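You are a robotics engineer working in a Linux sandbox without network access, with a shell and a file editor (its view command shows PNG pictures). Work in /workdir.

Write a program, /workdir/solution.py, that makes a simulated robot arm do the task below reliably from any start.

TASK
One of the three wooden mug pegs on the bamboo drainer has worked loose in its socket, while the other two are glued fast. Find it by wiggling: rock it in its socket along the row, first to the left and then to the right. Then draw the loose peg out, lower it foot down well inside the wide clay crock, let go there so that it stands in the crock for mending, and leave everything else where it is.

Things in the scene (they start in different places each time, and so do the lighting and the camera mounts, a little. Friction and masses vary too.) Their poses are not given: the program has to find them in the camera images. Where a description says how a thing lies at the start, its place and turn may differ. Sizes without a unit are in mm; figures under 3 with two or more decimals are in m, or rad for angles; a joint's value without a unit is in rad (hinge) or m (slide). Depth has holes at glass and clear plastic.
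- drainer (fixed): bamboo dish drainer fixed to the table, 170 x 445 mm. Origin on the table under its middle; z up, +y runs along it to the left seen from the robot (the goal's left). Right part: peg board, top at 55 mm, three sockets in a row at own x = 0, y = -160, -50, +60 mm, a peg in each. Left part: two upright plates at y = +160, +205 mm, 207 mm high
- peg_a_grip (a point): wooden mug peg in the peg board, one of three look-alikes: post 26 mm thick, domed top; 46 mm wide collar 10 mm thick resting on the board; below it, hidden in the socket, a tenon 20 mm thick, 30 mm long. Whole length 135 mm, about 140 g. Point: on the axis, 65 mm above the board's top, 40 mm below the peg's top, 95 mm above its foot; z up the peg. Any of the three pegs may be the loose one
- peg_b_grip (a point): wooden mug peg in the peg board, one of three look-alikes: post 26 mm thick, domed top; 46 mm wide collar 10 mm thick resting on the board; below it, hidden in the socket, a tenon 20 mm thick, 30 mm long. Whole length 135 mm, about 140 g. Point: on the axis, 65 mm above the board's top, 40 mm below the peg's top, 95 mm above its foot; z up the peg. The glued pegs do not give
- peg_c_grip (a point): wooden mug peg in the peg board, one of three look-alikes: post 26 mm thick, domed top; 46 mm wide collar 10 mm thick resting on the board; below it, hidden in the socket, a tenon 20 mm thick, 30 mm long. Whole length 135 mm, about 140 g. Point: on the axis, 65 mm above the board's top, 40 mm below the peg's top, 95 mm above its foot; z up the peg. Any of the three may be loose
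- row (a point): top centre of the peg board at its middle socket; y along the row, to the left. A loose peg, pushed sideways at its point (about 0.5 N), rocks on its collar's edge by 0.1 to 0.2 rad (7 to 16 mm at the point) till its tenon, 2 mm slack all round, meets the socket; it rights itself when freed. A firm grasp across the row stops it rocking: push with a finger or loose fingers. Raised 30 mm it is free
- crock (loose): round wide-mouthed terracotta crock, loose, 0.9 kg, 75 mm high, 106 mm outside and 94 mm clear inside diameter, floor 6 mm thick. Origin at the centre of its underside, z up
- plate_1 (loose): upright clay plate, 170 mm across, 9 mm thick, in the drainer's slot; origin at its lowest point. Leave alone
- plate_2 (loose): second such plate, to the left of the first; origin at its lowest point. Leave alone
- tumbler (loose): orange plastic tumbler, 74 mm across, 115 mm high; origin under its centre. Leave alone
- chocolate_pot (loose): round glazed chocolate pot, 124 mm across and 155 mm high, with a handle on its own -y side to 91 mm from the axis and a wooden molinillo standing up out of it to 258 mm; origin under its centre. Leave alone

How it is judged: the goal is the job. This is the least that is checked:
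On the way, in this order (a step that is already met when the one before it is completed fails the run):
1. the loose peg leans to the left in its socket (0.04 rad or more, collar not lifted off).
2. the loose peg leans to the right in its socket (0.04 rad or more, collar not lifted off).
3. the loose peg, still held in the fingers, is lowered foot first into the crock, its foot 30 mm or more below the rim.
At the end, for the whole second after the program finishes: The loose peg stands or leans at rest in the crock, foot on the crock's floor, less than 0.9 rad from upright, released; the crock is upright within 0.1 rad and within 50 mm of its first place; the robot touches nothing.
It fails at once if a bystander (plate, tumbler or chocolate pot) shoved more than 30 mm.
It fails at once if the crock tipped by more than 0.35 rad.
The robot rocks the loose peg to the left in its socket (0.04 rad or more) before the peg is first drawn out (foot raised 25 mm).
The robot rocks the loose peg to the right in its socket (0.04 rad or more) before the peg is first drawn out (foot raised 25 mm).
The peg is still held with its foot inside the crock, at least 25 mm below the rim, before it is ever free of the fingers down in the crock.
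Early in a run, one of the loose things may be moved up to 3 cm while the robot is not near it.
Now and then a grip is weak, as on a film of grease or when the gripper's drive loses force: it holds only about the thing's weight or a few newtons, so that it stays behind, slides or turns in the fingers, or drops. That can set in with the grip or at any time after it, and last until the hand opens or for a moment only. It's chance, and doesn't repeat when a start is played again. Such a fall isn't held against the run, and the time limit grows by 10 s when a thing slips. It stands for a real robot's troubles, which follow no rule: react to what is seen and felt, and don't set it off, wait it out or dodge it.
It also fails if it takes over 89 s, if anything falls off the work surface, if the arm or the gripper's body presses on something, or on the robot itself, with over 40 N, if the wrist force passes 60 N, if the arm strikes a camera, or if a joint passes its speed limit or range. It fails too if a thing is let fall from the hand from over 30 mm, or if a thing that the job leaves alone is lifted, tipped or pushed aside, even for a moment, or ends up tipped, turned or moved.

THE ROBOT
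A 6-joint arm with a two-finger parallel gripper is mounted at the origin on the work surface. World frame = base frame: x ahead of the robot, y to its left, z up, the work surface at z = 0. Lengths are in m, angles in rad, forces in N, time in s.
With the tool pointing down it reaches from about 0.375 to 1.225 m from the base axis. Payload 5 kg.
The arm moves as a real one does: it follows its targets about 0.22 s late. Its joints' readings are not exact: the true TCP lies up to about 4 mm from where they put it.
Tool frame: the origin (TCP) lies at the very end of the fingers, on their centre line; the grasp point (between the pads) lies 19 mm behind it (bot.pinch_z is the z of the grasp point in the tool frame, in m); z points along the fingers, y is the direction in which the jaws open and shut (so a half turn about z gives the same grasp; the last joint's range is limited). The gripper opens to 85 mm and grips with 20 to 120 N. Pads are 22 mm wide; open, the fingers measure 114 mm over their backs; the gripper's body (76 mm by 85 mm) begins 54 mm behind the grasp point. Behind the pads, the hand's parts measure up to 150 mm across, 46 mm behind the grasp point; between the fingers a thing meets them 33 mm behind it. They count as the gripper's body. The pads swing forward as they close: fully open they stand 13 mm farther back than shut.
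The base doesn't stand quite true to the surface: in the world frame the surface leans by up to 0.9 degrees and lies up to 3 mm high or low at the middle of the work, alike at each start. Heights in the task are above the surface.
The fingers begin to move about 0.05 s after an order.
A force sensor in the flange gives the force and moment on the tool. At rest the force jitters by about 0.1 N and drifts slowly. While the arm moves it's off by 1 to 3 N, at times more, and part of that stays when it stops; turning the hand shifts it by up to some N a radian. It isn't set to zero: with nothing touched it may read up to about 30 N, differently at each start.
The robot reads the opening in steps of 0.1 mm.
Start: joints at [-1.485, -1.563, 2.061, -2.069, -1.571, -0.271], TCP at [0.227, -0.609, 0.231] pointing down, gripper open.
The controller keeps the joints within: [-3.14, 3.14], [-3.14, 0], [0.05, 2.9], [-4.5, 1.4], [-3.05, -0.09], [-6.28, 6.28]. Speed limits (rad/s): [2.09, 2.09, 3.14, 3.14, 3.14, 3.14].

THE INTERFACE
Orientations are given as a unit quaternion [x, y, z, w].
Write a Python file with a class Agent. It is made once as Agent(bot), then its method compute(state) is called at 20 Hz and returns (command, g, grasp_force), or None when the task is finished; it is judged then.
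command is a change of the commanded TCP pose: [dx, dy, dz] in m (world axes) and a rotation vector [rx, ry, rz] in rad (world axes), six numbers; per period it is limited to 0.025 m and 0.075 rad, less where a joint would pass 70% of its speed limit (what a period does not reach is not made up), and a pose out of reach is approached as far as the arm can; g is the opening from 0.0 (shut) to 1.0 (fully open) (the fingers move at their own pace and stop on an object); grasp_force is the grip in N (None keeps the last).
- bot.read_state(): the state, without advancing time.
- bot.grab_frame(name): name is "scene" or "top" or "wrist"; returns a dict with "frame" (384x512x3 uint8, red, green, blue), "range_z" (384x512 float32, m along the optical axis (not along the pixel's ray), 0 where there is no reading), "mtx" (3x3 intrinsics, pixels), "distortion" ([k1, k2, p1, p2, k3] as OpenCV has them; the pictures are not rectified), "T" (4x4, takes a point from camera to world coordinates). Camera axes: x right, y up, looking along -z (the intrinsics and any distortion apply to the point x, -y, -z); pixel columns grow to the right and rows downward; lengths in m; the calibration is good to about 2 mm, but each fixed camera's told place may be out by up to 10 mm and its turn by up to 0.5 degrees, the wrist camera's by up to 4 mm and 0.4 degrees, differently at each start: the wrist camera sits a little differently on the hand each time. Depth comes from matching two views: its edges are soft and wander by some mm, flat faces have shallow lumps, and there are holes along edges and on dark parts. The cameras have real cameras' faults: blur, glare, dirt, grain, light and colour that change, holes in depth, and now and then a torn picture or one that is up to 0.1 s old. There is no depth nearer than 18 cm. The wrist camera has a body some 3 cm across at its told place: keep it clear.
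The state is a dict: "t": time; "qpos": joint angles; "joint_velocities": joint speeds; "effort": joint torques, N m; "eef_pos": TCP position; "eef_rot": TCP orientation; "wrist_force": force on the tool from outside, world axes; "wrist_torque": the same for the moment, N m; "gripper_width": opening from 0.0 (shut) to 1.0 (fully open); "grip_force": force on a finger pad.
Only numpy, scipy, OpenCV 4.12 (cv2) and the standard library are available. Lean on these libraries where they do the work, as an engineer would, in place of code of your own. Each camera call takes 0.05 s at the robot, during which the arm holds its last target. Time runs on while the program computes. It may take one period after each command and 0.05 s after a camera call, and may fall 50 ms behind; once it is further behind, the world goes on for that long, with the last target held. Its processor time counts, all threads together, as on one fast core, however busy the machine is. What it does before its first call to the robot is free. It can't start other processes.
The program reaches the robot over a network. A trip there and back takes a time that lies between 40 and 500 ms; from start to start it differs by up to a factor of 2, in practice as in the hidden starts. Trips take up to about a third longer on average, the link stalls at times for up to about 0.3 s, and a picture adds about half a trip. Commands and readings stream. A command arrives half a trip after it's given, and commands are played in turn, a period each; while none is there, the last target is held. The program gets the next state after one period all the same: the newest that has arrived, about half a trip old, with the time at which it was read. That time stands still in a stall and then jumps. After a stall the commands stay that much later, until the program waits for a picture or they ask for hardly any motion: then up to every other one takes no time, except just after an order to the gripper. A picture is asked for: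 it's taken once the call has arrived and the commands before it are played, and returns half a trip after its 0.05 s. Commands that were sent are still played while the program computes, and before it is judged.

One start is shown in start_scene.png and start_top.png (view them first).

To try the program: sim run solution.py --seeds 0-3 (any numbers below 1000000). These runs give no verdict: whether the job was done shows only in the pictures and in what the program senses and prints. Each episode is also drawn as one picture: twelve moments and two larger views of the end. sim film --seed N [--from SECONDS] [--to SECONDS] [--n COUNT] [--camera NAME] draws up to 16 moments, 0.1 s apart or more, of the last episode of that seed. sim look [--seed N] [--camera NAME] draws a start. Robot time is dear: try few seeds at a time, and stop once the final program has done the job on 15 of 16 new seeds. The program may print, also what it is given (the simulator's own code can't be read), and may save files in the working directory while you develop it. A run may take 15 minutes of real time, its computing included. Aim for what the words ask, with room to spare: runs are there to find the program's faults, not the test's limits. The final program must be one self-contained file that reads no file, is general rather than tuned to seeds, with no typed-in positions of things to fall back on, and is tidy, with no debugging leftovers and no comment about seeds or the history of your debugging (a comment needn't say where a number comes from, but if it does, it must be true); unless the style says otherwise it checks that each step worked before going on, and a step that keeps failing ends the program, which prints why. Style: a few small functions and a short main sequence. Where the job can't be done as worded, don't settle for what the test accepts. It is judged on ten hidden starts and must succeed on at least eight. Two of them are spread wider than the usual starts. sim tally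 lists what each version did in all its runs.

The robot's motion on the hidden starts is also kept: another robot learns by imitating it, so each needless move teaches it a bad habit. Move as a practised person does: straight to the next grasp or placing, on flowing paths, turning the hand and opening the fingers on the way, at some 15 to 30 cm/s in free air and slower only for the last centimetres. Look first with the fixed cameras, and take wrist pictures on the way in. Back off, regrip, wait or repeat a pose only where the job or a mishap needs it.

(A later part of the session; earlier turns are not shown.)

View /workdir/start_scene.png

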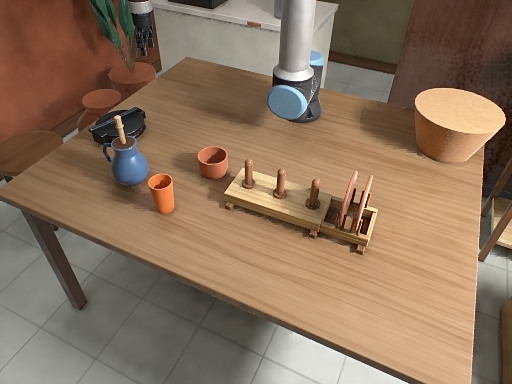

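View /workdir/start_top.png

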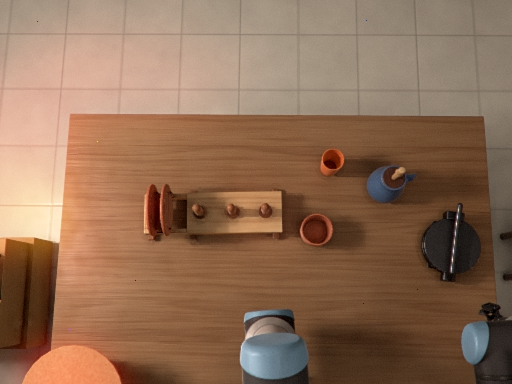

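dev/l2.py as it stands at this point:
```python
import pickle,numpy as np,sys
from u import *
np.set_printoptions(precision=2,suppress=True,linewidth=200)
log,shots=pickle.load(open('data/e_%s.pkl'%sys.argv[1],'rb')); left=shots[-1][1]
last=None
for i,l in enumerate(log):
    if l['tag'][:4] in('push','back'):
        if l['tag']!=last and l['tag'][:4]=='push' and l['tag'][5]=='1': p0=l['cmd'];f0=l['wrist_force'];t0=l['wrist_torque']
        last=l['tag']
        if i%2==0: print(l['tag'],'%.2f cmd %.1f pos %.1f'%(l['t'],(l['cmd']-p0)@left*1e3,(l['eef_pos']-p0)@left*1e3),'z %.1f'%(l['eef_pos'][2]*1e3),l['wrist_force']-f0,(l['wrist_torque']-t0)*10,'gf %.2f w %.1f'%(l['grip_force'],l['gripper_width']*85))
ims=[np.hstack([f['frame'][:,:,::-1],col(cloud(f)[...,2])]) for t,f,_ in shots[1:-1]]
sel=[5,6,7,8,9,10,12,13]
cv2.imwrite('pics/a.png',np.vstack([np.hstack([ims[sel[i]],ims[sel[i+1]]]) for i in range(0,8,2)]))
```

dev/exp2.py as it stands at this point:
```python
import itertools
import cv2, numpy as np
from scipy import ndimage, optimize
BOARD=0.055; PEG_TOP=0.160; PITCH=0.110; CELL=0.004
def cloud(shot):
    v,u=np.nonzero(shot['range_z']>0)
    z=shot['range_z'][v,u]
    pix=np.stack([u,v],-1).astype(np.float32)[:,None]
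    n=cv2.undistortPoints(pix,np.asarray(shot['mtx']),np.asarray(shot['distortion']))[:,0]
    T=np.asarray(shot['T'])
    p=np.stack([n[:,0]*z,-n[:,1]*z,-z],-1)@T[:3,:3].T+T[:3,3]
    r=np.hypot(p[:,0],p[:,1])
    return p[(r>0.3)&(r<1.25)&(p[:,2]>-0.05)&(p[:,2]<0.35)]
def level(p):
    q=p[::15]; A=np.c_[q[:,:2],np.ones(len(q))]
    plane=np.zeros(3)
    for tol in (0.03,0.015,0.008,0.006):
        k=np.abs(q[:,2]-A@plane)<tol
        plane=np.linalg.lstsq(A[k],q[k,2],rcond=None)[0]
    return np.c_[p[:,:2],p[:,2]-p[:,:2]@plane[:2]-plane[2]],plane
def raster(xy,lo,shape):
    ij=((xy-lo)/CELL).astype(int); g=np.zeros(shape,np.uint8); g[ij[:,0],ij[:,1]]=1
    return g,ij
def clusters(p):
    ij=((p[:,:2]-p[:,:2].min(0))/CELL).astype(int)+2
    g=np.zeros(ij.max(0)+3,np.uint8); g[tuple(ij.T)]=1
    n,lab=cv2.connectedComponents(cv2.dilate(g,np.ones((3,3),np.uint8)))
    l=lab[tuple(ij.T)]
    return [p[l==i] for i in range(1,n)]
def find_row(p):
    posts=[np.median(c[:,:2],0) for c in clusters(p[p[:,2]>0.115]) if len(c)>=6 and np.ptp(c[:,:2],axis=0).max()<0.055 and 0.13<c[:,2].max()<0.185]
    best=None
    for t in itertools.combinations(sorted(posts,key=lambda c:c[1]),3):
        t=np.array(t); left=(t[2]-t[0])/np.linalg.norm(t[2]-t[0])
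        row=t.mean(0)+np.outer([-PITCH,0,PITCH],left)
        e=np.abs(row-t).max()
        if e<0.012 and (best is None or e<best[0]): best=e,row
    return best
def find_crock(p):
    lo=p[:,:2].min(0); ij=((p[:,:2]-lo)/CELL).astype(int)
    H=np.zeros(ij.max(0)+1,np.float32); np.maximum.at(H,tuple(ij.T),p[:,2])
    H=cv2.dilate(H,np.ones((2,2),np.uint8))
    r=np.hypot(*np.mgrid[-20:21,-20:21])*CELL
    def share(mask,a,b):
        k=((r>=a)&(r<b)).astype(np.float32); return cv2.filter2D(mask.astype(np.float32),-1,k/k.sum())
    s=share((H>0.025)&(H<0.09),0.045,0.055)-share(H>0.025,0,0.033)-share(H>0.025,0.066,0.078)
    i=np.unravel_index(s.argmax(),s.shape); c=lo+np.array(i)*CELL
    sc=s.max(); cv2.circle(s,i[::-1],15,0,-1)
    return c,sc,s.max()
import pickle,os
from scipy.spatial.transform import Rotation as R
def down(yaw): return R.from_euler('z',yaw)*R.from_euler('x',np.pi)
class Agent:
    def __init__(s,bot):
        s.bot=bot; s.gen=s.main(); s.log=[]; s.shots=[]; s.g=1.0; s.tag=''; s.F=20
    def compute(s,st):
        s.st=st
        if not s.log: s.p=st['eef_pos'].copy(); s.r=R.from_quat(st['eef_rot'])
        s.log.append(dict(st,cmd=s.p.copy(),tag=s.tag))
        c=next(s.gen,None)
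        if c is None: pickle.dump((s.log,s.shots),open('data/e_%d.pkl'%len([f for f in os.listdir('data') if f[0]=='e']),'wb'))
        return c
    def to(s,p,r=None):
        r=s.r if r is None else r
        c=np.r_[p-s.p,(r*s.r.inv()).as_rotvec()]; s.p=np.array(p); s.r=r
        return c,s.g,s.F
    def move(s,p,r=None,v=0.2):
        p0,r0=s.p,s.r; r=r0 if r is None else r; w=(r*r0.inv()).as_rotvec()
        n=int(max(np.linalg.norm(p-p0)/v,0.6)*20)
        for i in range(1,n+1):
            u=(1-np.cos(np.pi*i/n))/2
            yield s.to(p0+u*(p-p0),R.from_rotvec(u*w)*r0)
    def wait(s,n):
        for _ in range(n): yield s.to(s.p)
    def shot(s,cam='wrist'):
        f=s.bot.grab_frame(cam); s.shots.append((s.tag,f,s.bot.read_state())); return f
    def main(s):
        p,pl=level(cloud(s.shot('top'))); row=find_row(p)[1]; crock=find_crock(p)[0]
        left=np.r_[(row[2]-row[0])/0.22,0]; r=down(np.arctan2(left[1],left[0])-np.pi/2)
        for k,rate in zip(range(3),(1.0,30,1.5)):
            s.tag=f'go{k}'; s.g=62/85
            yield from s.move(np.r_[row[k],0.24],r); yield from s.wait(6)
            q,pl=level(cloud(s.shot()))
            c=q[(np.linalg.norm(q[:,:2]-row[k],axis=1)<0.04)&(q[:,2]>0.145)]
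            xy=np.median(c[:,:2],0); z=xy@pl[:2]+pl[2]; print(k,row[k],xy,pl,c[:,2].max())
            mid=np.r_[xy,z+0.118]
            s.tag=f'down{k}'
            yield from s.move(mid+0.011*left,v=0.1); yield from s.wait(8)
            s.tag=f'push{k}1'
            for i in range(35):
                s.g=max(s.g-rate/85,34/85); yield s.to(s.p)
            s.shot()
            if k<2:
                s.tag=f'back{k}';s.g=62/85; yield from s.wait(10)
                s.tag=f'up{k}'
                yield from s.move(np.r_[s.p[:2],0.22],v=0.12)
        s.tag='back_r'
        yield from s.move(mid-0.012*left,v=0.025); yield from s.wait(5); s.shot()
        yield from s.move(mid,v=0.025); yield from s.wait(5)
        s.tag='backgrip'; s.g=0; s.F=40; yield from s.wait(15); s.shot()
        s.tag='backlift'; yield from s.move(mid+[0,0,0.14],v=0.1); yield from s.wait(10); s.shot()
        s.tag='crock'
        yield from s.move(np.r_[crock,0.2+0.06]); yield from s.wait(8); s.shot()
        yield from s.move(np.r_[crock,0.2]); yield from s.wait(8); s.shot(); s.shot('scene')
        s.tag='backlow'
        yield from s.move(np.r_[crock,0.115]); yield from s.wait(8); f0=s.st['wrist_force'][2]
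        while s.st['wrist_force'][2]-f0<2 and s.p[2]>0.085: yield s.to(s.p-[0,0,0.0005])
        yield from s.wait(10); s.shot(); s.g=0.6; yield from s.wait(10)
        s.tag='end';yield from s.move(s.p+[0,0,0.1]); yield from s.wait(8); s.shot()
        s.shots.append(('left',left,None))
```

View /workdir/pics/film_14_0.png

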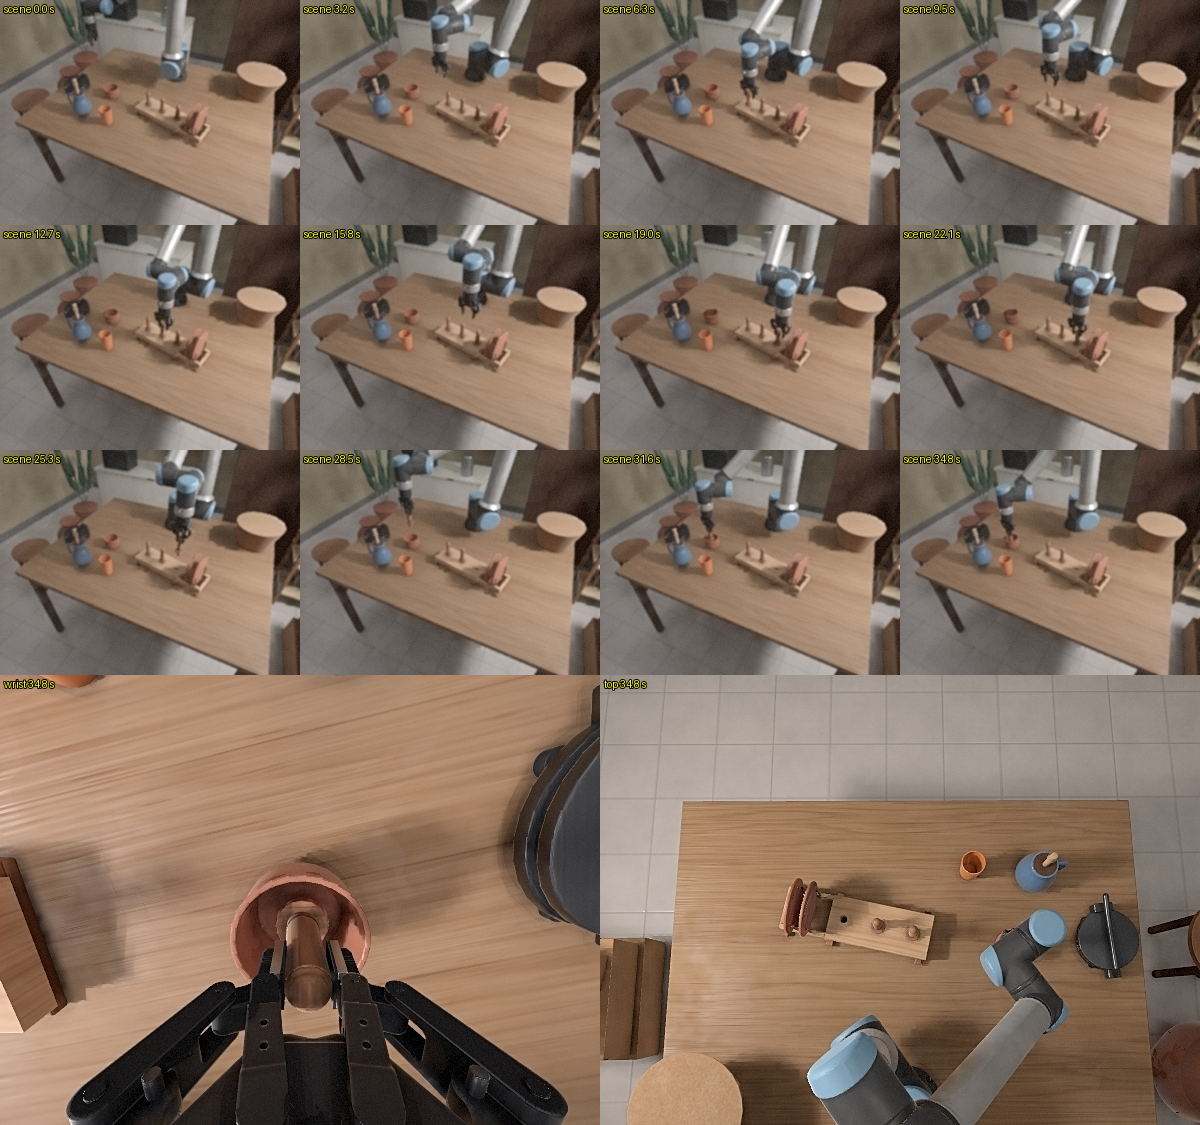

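```bash
cd /workdir; sed -i 's/s.F=40/s.F=20/; s/s.p-\[0,0,0.0005\]/s.p-[0,0,0.00025]/; s/np.r_\[crock,0.115\]/np.r_[crock,0.104]/; s/yield from s.wait(10); s.shot(); s.g=0.6; yield from s.wait(10)/s.g=0.6; yield from s.wait(14); s.shot()/' dev/exp2.py
python3 - <<'E'
s=open('dev/exp2.py').read()
s=s.replace("        s.tag='backlow'","        s.tag='backlow'; pickle.dump((s.log,s.shots+[('left',left,None)]),open('data/x.pkl','wb'))")
open('dev/exp2.py','w').write(s)
E
sim run dev/exp2.py --seeds 0; python3 dev/l2.py 1
```

View /workdir/pics/a.png

```text
seed 0: ran (37.75 s, 0.05 s of it while the program computed)
  peaks (forces smoothed over 0.04 s; joint_speed as a share of its limit): {'wrist_N': 43.54, 'joint_speed': 0.3}
  printed:
    0 [ 0.49586961 -0.01654678] [ 0.49820842 -0.01969362] [ 0.0138166   0.01239068 -0.00773523] 0.1611058184299441
    1 [0.51887772 0.09102007] [0.52131512 0.08876359] [ 0.0146053   0.01369774 -0.00891169] 0.16160081362609452
    2 [0.54188583 0.19858691] [0.54436179 0.1978856 ] [ 0.01499316  0.01512659 -0.01023296] 0.16125658271970078
seed 0 drawn, picture: /workdir/pics/film_15_0.png
1 run
push01 5.77 cmd 0.0 pos -0.1 z 118.0 [0. 0. 0.] [0. 0. 0.] gf 0.00 w 62.0
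push01 5.84 cmd 0.0 pos -0.0 z 117.4 [0.19 0.05 0.13] [-0.05  0.01 -0.11] gf 0.00 w 62.0
push01 5.96 cmd 0.0 pos -0.0 z 117.1 [-0.18  0.3  -0.09] [-0.02 -0.1  -0.09] gf 0.00 w 61.3
push01 6.06 cmd 0.0 pos -0.0 z 117.0 [-0.05  0.21  0.21] [ 0.05 -0.07 -0.14] gf 0.00 w 59.3
push01 6.17 cmd 0.0 pos -0.0 z 116.9 [-0.12  0.25  0.12] [ 0.    0.05 -0.12] gf 0.00 w 57.1
push01 6.27 cmd 0.0 pos -0.0 z 116.9 [-0.06 -0.07  0.07] [ 0.02  0.03 -0.15] gf 0.00 w 55.1
push01 6.37 cmd 0.0 pos -0.0 z 116.9 [-0.18  0.18  0.13] [ 0.06 -0.   -0.06] gf 0.00 w 53.2
push01 6.47 cmd 0.0 pos -0.0 z 116.9 [-0.24  0.3   0.32] [ 0.1   0.01 -0.16] gf 0.00 w 51.2
push01 6.57 cmd 0.0 pos 0.0 z 116.9 [-0.12  0.03 -0.11] [ 0.1  -0.02 -0.11] gf 0.00 w 49.1
push01 6.65 cmd 0.0 pos -0.0 z 116.9 [-0.15  0.16 -0.13] [ 0.03 -0.11 -0.09] gf 0.00 w 47.5
push01 6.77 cmd 0.0 pos -0.3 z 117.0 [-7.57 -9.96  5.88] [-26.97  20.49  -0.74] gf 5.45 w 45.3
push01 6.85 cmd 0.0 pos -0.8 z 117.1 [-14.31 -21.26  14.11] [-60.5   39.96  -1.03] gf 12.04 w 43.8
push01 6.97 cmd 0.0 pos -1.6 z 117.4 [-24.93 -30.62  19.35] [-85.95  67.25  -2.08] gf 17.70 w 41.8
push01 7.06 cmd 0.0 pos -1.8 z 117.4 [-24.4  -30.37  18.74] [-85.82  66.6   -2.03] gf 17.73 w 41.3
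push01 7.17 cmd 0.0 pos -1.9 z 117.4 [-24.5  -30.31  18.88] [-85.79  66.6   -1.98] gf 17.73 w 41.3
push01 7.27 cmd 0.0 pos -1.9 z 117.4 [-24.88 -30.32  18.68] [-85.85  66.54  -2.02] gf 17.73 w 41.2
push01 7.37 cmd 0.0 pos -1.9 z 117.4 [-24.64 -30.14  18.65] [-85.86  66.59  -1.94] gf 17.73 w 41.2
push01 7.47 cmd 0.0 pos -1.9 z 117.5 [-24.48 -30.61  18.86] [-85.84  66.62  -2.  ] gf 17.74 w 41.2
back0 7.86 cmd 0.0 pos -1.9 z 117.5 [-24.61 -30.49  18.75] [-85.96  66.73  -1.99] gf 17.76 w 41.2
back0 7.95 cmd 0.0 pos -1.9 z 117.5 [-24.35 -30.27  18.79] [-86.    66.69  -1.99] gf 17.76 w 41.2
back0 8.07 cmd 0.0 pos -0.2 z 117.0 [-0.2   0.51  0.13] [ 0.21  0.05 -0.15] gf 0.00 w 55.6
back0 8.12 cmd 0.0 pos -0.1 z 117.0 [-0.08  0.41  0.08] [ 0.12 -0.12 -0.16] gf 0.00 w 61.7
back0 8.26 cmd 0.0 pos -0.0 z 116.9 [0.34 0.33 0.24] [ 0.05 -0.06 -0.11] gf 0.00 w 62.0
push11 11.92 cmd 0.0 pos -0.1 z 118.8 [0. 0. 0.] [0. 0. 0.] gf 0.00 w 62.0
push11 12.00 cmd 0.0 pos -0.0 z 118.3 [-0.35  0.01 -0.14] [-0.02 -0.1  -0.06] gf 0.00 w 62.0
push11 12.11 cmd 0.0 pos -0.0 z 118.1 [-0.28 -0.09 -0.14] [ 0.02 -0.15 -0.03] gf 0.00 w 60.6
push11 12.22 cmd 0.0 pos -0.1 z 118.0 [-10.15 -24.11  14.42] [-70.12  26.11   0.71] gf 13.49 w 45.3
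push11 12.32 cmd 0.0 pos -1.6 z 118.2 [-17.24 -32.8   15.66] [-91.96  45.34   0.08] gf 18.13 w 41.9
push11 12.42 cmd 0.0 pos -1.7 z 118.2 [-17.87 -32.6   15.9 ] [-91.67  46.29  -0.01] gf 18.09 w 41.6
push11 12.50 cmd 0.0 pos -1.7 z 118.3 [-17.53 -32.61  16.48] [-91.61  46.43  -0.02] gf 18.08 w 41.6
push11 12.62 cmd 0.0 pos -1.7 z 118.3 [-17.55 -32.59  16.37] [-91.56  46.48  -0.  ] gf 18.07 w 41.6
push11 12.69 cmd 0.0 pos -1.7 z 118.3 [-17.8  -32.56  16.3 ] [-91.66  46.49  -0.01] gf 18.08 w 41.6
push11 12.80 cmd 0.0 pos -1.7 z 118.3 [-17.76 -32.36  16.49] [-91.61  46.59  -0.  ] gf 18.08 w 41.6
push11 12.91 cmd 0.0 pos -1.7 z 118.2 [-17.78 -32.68  16.3 ] [-91.64  46.5    0.02] gf 18.08 w 41.6
push11 13.01 cmd 0.0 pos -1.7 z 118.3 [-17.51 -32.69  16.44] [-91.7   46.62  -0.03] gf 18.09 w 41.6
push11 13.11 cmd 0.0 pos -1.8 z 118.3 [-17.65 -32.48  16.19] [-91.73  46.53   0.03] gf 18.09 w 41.6
push11 13.21 cmd 0.0 pos -1.8 z 118.2 [-17.68 -32.59  16.38] [-91.7   46.62   0.06] gf 18.10 w 41.6
push11 13.30 cmd 0.0 pos -1.7 z 118.3 [-17.82 -32.79  15.93] [-91.73  46.56   0.02] gf 18.10 w 41.6
push11 13.43 cmd 0.0 pos -1.8 z 118.2 [-17.72 -32.64  16.35] [-91.73  46.58  -0.01] gf 18.11 w 41.6
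push11 13.52 cmd 0.0 pos -1.8 z 118.3 [-17.7  -32.45  16.56] [-91.72  46.58  -0.02] gf 18.11 w 41.6
push11 13.60 cmd 0.0 pos -1.8 z 118.3 [-17.96 -32.73  16.42] [-91.83  46.68   0.03] gf 18.11 w 41.6
back1 13.97 cmd 0.0 pos -1.7 z 118.2 [-17.9  -32.79  16.39] [-91.96  46.66   0.01] gf 18.13 w 41.6
back1 14.10 cmd 0.0 pos -1.7 z 118.3 [-10.93 -19.06   7.12] [-53.73  27.15  -0.01] gf 10.88 w 42.2
back1 14.19 cmd 0.0 pos -0.2 z 118.0 [-0.83  0.    0.07] [0.11 0.15 0.08] gf 0.00 w 54.7
back1 14.29 cmd 0.0 pos -0.0 z 118.0 [-0.81  0.36 -0.19] [-0.04  0.22  0.07] gf 0.00 w 62.0
back1 14.40 cmd 0.0 pos -0.0 z 118.0 [-0.71  0.02 -0.18] [-0.01  0.17  0.07] gf 0.00 w 62.0
push21 18.08 cmd 0.0 pos -0.1 z 120.0 [0. 0. 0.] [0. 0. 0.] gf 0.00 w 62.0
push21 18.18 cmd 0.0 pos -0.1 z 119.4 [ 0.02 -0.09 -0.13] [-0.1   0.02 -0.08] gf 0.00 w 62.0
push21 18.28 cmd 0.0 pos -0.0 z 119.1 [-0.05 -0.25 -0.25] [-0.18  0.07 -0.16] gf 0.00 w 60.8
push21 18.38 cmd 0.0 pos -0.0 z 119.0 [-0.49 -0.21  0.12] [-0.29 -0.09 -0.15] gf 0.00 w 58.1
push21 18.48 cmd 0.0 pos -0.0 z 119.0 [-0.19 -0.5   0.09] [-0.23  0.03 -0.11] gf 0.00 w 55.0
push21 18.57 cmd 0.0 pos -0.0 z 118.9 [-0.38 -0.5   0.42] [-0.29  0.16 -0.11] gf 0.00 w 53.0
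push21 18.68 cmd 0.0 pos -0.0 z 118.9 [-0.49 -0.37  0.23] [-0.23  0.16 -0.11] gf 0.00 w 50.2
push21 18.77 cmd 0.0 pos -0.0 z 118.9 [-0.68 -0.94  0.37] [-1.56  0.46 -0.02] gf 0.29 w 47.3
push21 18.88 cmd 0.0 pos -0.0 z 119.0 [-0.24 -1.15  0.67] [-2.08  0.44 -0.07] gf 0.30 w 44.1
push21 18.97 cmd 0.0 pos -0.1 z 118.9 [-0.52 -0.76  0.33] [-1.26  0.11 -0.12] gf 0.08 w 41.5
push21 19.06 cmd 0.0 pos -0.1 z 119.0 [-0.73 -2.61  1.27] [-5.29  0.94 -0.05] gf 0.71 w 39.0
push21 19.17 cmd 0.0 pos -0.1 z 119.0 [ 0.   -1.26  0.75] [-2.71  0.37 -0.04] gf 0.35 w 35.5
push21 19.28 cmd 0.0 pos -0.0 z 119.0 [-0.66 -1.35  1.06] [-3.19  0.63 -0.05] gf 0.53 w 34.0
push21 19.38 cmd 0.0 pos -0.0 z 119.0 [-0.58 -1.03  1.23] [-3.04  0.73 -0.16] gf 0.53 w 34.0
push21 19.46 cmd 0.0 pos -0.0 z 119.0 [-0.55 -1.28  1.12] [-3.06  0.71 -0.03] gf 0.53 w 34.0
push21 19.55 cmd 0.0 pos -0.0 z 119.0 [-0.56 -1.45  0.65] [-3.14  0.7  -0.01] gf 0.53 w 34.0
push21 19.68 cmd 0.0 pos -0.0 z 119.0 [-0.45 -1.54  0.81] [-3.11  0.78 -0.11] gf 0.53 w 34.0
push21 19.77 cmd 0.0 pos -0.0 z 119.0 [-0.63 -1.35  0.91] [-3.15  0.7  -0.07] gf 0.53 w 34.0
back_r 20.18 cmd -0.7 pos -0.1 z 119.0 [-0.04 -1.27  1.25] [-3.01  0.67 -0.03] gf 0.53 w 34.0
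back_r 20.27 cmd -2.7 pos -0.0 z 119.0 [-0.49 -1.45  0.96] [-3.09  0.66 -0.16] gf 0.53 w 34.0
back_r 20.34 cmd -5.8 pos -0.1 z 119.0 [-0.21 -1.46  1.06] [-2.9   0.63 -0.02] gf 0.50 w 34.0
back_r 20.45 cmd -9.5 pos -0.5 z 119.0 [-0.17 -0.56  0.17] [-1.38  0.24 -0.13] gf 0.24 w 34.0
back_r 20.57 cmd -13.5 pos -2.0 z 118.9 [-0.12 -0.23 -0.47] [-0.72  0.14 -0.16] gf 0.14 w 34.0
back_r 20.65 cmd -17.3 pos -3.8 z 118.9 [ 0.07 -0.19 -0.66] [-0.78  0.07 -0.14] gf 0.15 w 34.0
back_r 20.75 cmd -20.3 pos -6.8 z 118.9 [-0.71  0.05 -0.29] [-0.21  0.02 -0.08] gf 0.05 w 34.0
back_r 20.88 cmd -22.3 pos -11.3 z 119.0 [-0.25 -0.17 -0.28] [ 0.    0.11 -0.01] gf 0.00 w 34.0
back_r 20.97 cmd -23.0 pos -14.6 z 118.9 [-0.13 -0.14 -0.66] [-0.06  0.25 -0.07] gf 0.00 w 34.0
back_r 21.07 cmd -23.0 pos -18.1 z 119.0 [0.18 0.62 0.14] [ 1.77 -0.28 -0.09] gf 0.34 w 34.0
back_r 21.18 cmd -23.0 pos -20.5 z 119.0 [-0.48  1.03  0.95] [ 2.91 -0.44 -0.11] gf 0.57 w 34.0
back_r 21.55 cmd -22.8 pos -22.8 z 119.1 [-0.54  2.11  1.06] [ 3.87 -0.65 -0.14] gf 0.69 w 34.0
back_r 21.62 cmd -21.2 pos -22.9 z 119.1 [-0.23  1.72  0.89] [ 3.59 -0.53 -0.09] gf 0.66 w 34.0
back_r 21.74 cmd -18.6 pos -22.9 z 119.1 [-0.27  1.56  0.92] [ 3.73 -0.67 -0.08] gf 0.67 w 34.0
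back_r 21.83 cmd -15.4 pos -22.7 z 119.0 [-0.12  1.57  0.74] [ 2.76 -0.44 -0.12] gf 0.51 w 34.0
back_r 21.92 cmd -12.8 pos -22.1 z 119.0 [-0.45  0.55  0.45] [ 0.94 -0.13 -0.17] gf 0.20 w 34.0
back_r 22.04 cmd -11.2 pos -20.0 z 119.0 [-0.6   0.11 -0.22] [ 0.51  0.04 -0.14] gf 0.14 w 34.0
back_r 22.13 cmd -11.0 pos -17.7 z 119.0 [-0.48 -0.31 -0.69] [ 0.38  0.02 -0.14] gf 0.15 w 34.0
back_r 22.15 cmd -11.0 pos -17.3 z 118.9 [-0.63  0.03 -0.92] [ 0.53 -0.06 -0.13] gf 0.15 w 34.0
back_r 22.35 cmd -11.0 pos -12.9 z 118.9 [-0.54  0.15 -0.43] [-0.04  0.07 -0.12] gf 0.00 w 34.0
backgrip 22.45 cmd -11.0 pos -11.8 z 118.9 [-0.34 -0.16 -0.19] [-0.13  0.1  -0.11] gf 0.00 w 34.0
backgrip 22.56 cmd -11.0 pos -11.3 z 118.9 [-0.31 -0.69 -0.32] [-0.19  0.15 -0.1 ] gf 0.00 w 34.0
backgrip 22.65 cmd -11.0 pos -11.2 z 119.0 [-0.86 -2.36  3.81] [-3.22  1.21 -0.06] gf 22.84 w 25.2
backgrip 22.75 cmd -11.0 pos -11.1 z 119.0 [-0.8  -1.27  1.11] [-2.39  1.87 -0.06] gf 21.93 w 25.2
backgrip 22.84 cmd -11.0 pos -11.1 z 119.0 [-0.82 -1.5   1.3 ] [-2.83  1.93  0.06] gf 21.93 w 25.2
backgrip 22.93 cmd -11.0 pos -11.0 z 119.0 [-0.75 -1.35  1.54] [-3.04  1.94 -0.05] gf 21.93 w 25.2
backgrip 23.05 cmd -11.0 pos -11.0 z 119.0 [-1.1  -1.47  1.6 ] [-3.05  2.1   0.02] gf 21.93 w 25.2
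backlift 23.46 cmd -11.0 pos -11.1 z 119.0 [-0.92 -1.57  1.61] [-3.14  2.07  0.02] gf 21.94 w 25.2
backlift 23.55 cmd -11.0 pos -11.0 z 119.0 [-0.98 -1.5   1.57] [-3.14  2.03 -0.02] gf 21.94 w 25.2
backlift 23.64 cmd -11.0 pos -11.0 z 119.0 [-0.95 -1.57  1.15] [-2.97  1.95 -0.04] gf 21.91 w 25.2
backlift 23.76 cmd -11.0 pos -11.1 z 119.5 [-0.3  -0.41 -2.07] [-0.33  0.11 -0.16] gf 21.72 w 25.2
backlift 23.85 cmd -11.0 pos -11.1 z 121.6 [-0.07 -0.03 -2.42] [-0.29 -0.02 -0.04] gf 21.72 w 25.2
backlift 23.95 cmd -11.0 pos -11.1 z 126.5 [ 0.19 -0.3  -2.89] [-0.12  0.17 -0.11] gf 21.72 w 25.2
backlift 24.06 cmd -11.0 pos -11.1 z 134.4 [-0.76 -0.13 -3.45] [-0.33  0.03 -0.12] gf 21.72 w 25.2
backlift 24.06 cmd -11.0 pos -11.1 z 134.4 [-0.76 -0.13 -3.45] [-0.33  0.03 -0.12] gf 21.72 w 25.2
backlift 24.06 cmd -11.0 pos -11.1 z 134.4 [-0.76 -0.13 -3.45] [-0.33  0.03 -0.12] gf 21.72 w 25.2
backlift 24.36 cmd -11.0 pos -10.9 z 165.6 [-0.68 -0.08 -1.03] [-0.15 -0.24 -0.09] gf 21.72 w 25.2
backlift 24.43 cmd -11.0 pos -10.9 z 169.1 [-0.46 -0.46 -1.01] [-0.24 -0.07 -0.13] gf 21.72 w 25.2
backlift 24.50 cmd -11.0 pos -11.0 z 172.6 [-0.99 -0.55 -3.31] [-0.1   0.35  0.02] gf 21.72 w 25.2
backlift 24.64 cmd -11.0 pos -11.0 z 186.4 [-0.84  0.32 -2.34] [-0.22  0.17 -0.04] gf 21.72 w 25.2
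backlift 24.76 cmd -11.0 pos -11.0 z 202.1 [-1.27 -0.15 -2.74] [-0.1   0.08 -0.07] gf 21.72 w 25.2
backlift 24.86 cmd -11.0 pos -10.9 z 216.1 [ 0.19  0.12 -2.1 ] [-0.18  0.03 -0.07] gf 21.72 w 25.2
backlift 24.95 cmd -11.0 pos -11.0 z 228.0 [-0.36 -0.18 -2.13] [-0.2   0.06 -0.03] gf 21.72 w 25.2
backlift 25.06 cmd -11.0 pos -10.9 z 240.0 [-0.18 -0.2  -1.74] [-0.17  0.16 -0.04] gf 21.72 w 25.2
backlift 25.13 cmd -11.0 pos -11.0 z 246.7 [-0.37 -0.36 -1.81] [-0.23  0.06 -0.11] gf 21.72 w 25.2
backlift 25.26 cmd -11.0 pos -11.0 z 254.2 [-0.33 -0.77 -1.55] [-0.33  0.05 -0.08] gf 21.72 w 25.2
backlow 30.75 cmd -547.7 pos -547.6 z 199.9 [-0.19 -0.09 -0.98] [-0.22  0.06 -0.01] gf 21.72 w 25.2
backlow 30.85 cmd -547.7 pos -547.6 z 199.9 [ 0.11 -0.02 -1.03] [-0.16  0.07 -0.16] gf 21.72 w 25.2
backlow 30.95 cmd -547.7 pos -547.7 z 199.1 [-0.67 -0.23  0.23] [-0.22  0.1  -0.01] gf 21.72 w 25.2
backlow 31.03 cmd -547.7 pos -547.8 z 195.0 [-0.68 -0.56 -0.37] [-0.43  0.14 -0.05] gf 21.72 w 25.2
backlow 31.14 cmd -547.7 pos -547.9 z 182.5 [-0.78 -0.1   0.73] [-0.33  0.07 -0.06] gf 21.72 w 25.2
backlow 31.25 cmd -547.7 pos -548.1 z 163.3 [ 0.46  0.33 -1.62] [-0.23 -0.06 -0.13] gf 21.72 w 25.2
backlow 31.34 cmd -547.7 pos -548.1 z 144.5 [-1.08 -0.43 -0.99] [-0.32  0.21 -0.09] gf 21.72 w 25.2
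backlow 31.45 cmd -547.7 pos -547.9 z 124.6 [-1.13 -0.42 -1.67] [-0.28  0.14  0.03] gf 21.72 w 25.2
backlow 31.55 cmd -547.7 pos -547.7 z 113.0 [-0.51 -0.34 -1.83] [-0.35  0.26 -0.08] gf 21.72 w 25.2
backlow 31.64 cmd -547.7 pos -547.6 z 107.9 [-0.82  0.05 -1.42] [-0.23  0.2  -0.06] gf 21.72 w 25.2
backlow 31.75 cmd -547.7 pos -547.6 z 105.3 [-0.63  0.24 -1.23] [-0.3   0.12 -0.07] gf 21.72 w 25.2
backlow 31.82 cmd -547.7 pos -547.6 z 104.7 [-0.11 -0.11 -0.88] [-0.28  0.12 -0.04] gf 21.72 w 25.2
backlow 31.82 cmd -547.7 pos -547.6 z 104.7 [-0.11 -0.11 -0.88] [-0.28  0.12 -0.04] gf 21.72 w 25.2
backlow 32.04 cmd -547.7 pos -547.6 z 103.7 [ 0.01  0.13 -1.27] [-0.26  0.06 -0.13] gf 21.72 w 25.2
backlow 32.15 cmd -547.7 pos -547.6 z 103.4 [-0.11 -0.24 -0.76] [-0.26 -0.04 -0.14] gf 21.72 w 25.2
backlow 32.23 cmd -547.7 pos -547.6 z 103.2 [-0.5  -0.05 -0.95] [-0.27  0.14 -0.05] gf 21.72 w 25.2
backlow 32.33 cmd -547.7 pos -547.6 z 102.8 [-0.51 -0.2  -1.1 ] [-0.29  0.12  0.01] gf 21.72 w 25.2
backlow 32.45 cmd -547.7 pos -547.6 z 102.3 [-0.3  -0.09 -1.49] [-0.25  0.06 -0.04] gf 21.72 w 25.2
backlow 32.54 cmd -547.7 pos -547.6 z 101.8 [-0.56 -0.06 -1.04] [-0.34  0.18 -0.  ] gf 21.72 w 25.2
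backlow 32.65 cmd -547.7 pos -547.6 z 101.3 [-0.33 -0.78 -0.94] [-0.44  0.15 -0.07] gf 21.72 w 25.2
backlow 32.74 cmd -547.7 pos -547.6 z 100.8 [-0.32  0.14 -0.89] [-0.27  0.17 -0.11] gf 21.72 w 25.2
backlow 32.85 cmd -547.7 pos -547.6 z 100.3 [-1.21 -0.51 -0.85] [-0.25  0.23 -0.05] gf 21.72 w 25.2
backlow 32.95 cmd -547.7 pos -547.6 z 99.8 [-0.63 -0.3  -1.02] [-0.31  0.22 -0.03] gf 21.72 w 25.2
backlow 33.04 cmd -547.7 pos -547.6 z 99.3 [-0.72 -0.19 -0.93] [-0.17  0.31 -0.07] gf 21.72 w 25.2
backlow 33.14 cmd -547.7 pos -547.6 z 98.9 [-0.39  0.07 -1.07] [-0.11  0.16 -0.1 ] gf 21.72 w 25.2
backlow 33.25 cmd -547.7 pos -547.6 z 98.3 [-0.31  0.03 -0.79] [-0.21  0.19 -0.09] gf 21.72 w 25.2
backlow 33.35 cmd -547.7 pos -547.6 z 97.8 [ 0.16 -0.24 -0.92] [-0.22  0.02 -0.15] gf 21.72 w 25.2
backlow 33.45 cmd -547.7 pos -547.6 z 97.3 [-0.47  0.25 -0.86] [-0.23  0.01 -0.12] gf 21.72 w 25.2
backlow 33.54 cmd -547.7 pos -547.6 z 96.8 [-0.71  0.05 -1.18] [-0.23  0.11 -0.03] gf 21.72 w 25.2
backlow 33.65 cmd -547.7 pos -547.6 z 96.3 [-0.24  0.09 -1.14] [-0.19  0.12 -0.07] gf 21.72 w 25.2
backlow 33.75 cmd -547.7 pos -547.6 z 95.8 [-0.21 -0.26 -1.41] [-0.27  0.13 -0.03] gf 21.72 w 25.2
backlow 33.84 cmd -547.7 pos -547.6 z 95.3 [-0.07 -0.29 -1.15] [-0.23  0.12 -0.16] gf 21.72 w 25.2
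backlow 33.94 cmd -547.7 pos -547.6 z 94.8 [-0.55 -0.24 -1.07] [-0.31  0.16 -0.09] gf 21.72 w 25.2
backlow 34.03 cmd -547.7 pos -547.6 z 94.5 [-0.85  0.24  4.08] [ 2.24  0.56 -0.04] gf 22.14 w 25.2
backlow 34.13 cmd -547.7 pos -547.9 z 94.3 [-1.33  1.96 11.77] [ 9.17  2.91 -0.06] gf 23.00 w 25.2
backlow 34.24 cmd -547.7 pos -548.1 z 94.2 [-1.32  3.84 18.52] [14.73  4.34 -0.04] gf 23.84 w 25.2
backlow 34.34 cmd -547.7 pos -548.3 z 94.1 [-1.24  4.12 24.8 ] [15.94  5.   -0.13] gf 24.88 w 25.2
backlow 34.39 cmd -547.7 pos -548.3 z 93.8 [-0.89 -0.74 -0.46] [-0.67  0.37 -0.14] gf 0.00 w 27.7
backlow 34.39 cmd -547.7 pos -548.3 z 93.8 [-0.89 -0.74 -0.46] [-0.67  0.37 -0.14] gf 0.00 w 27.7
backlow 34.64 cmd -547.7 pos -547.7 z 92.1 [-0.37 -0.43  0.44] [-0.23  0.08 -0.12] gf 0.00 w 50.9
backlow 34.75 cmd -547.7 pos -547.7 z 92.1 [-0.31 -0.15  0.53] [-0.2   0.21 -0.08] gf 0.00 w 50.9
```

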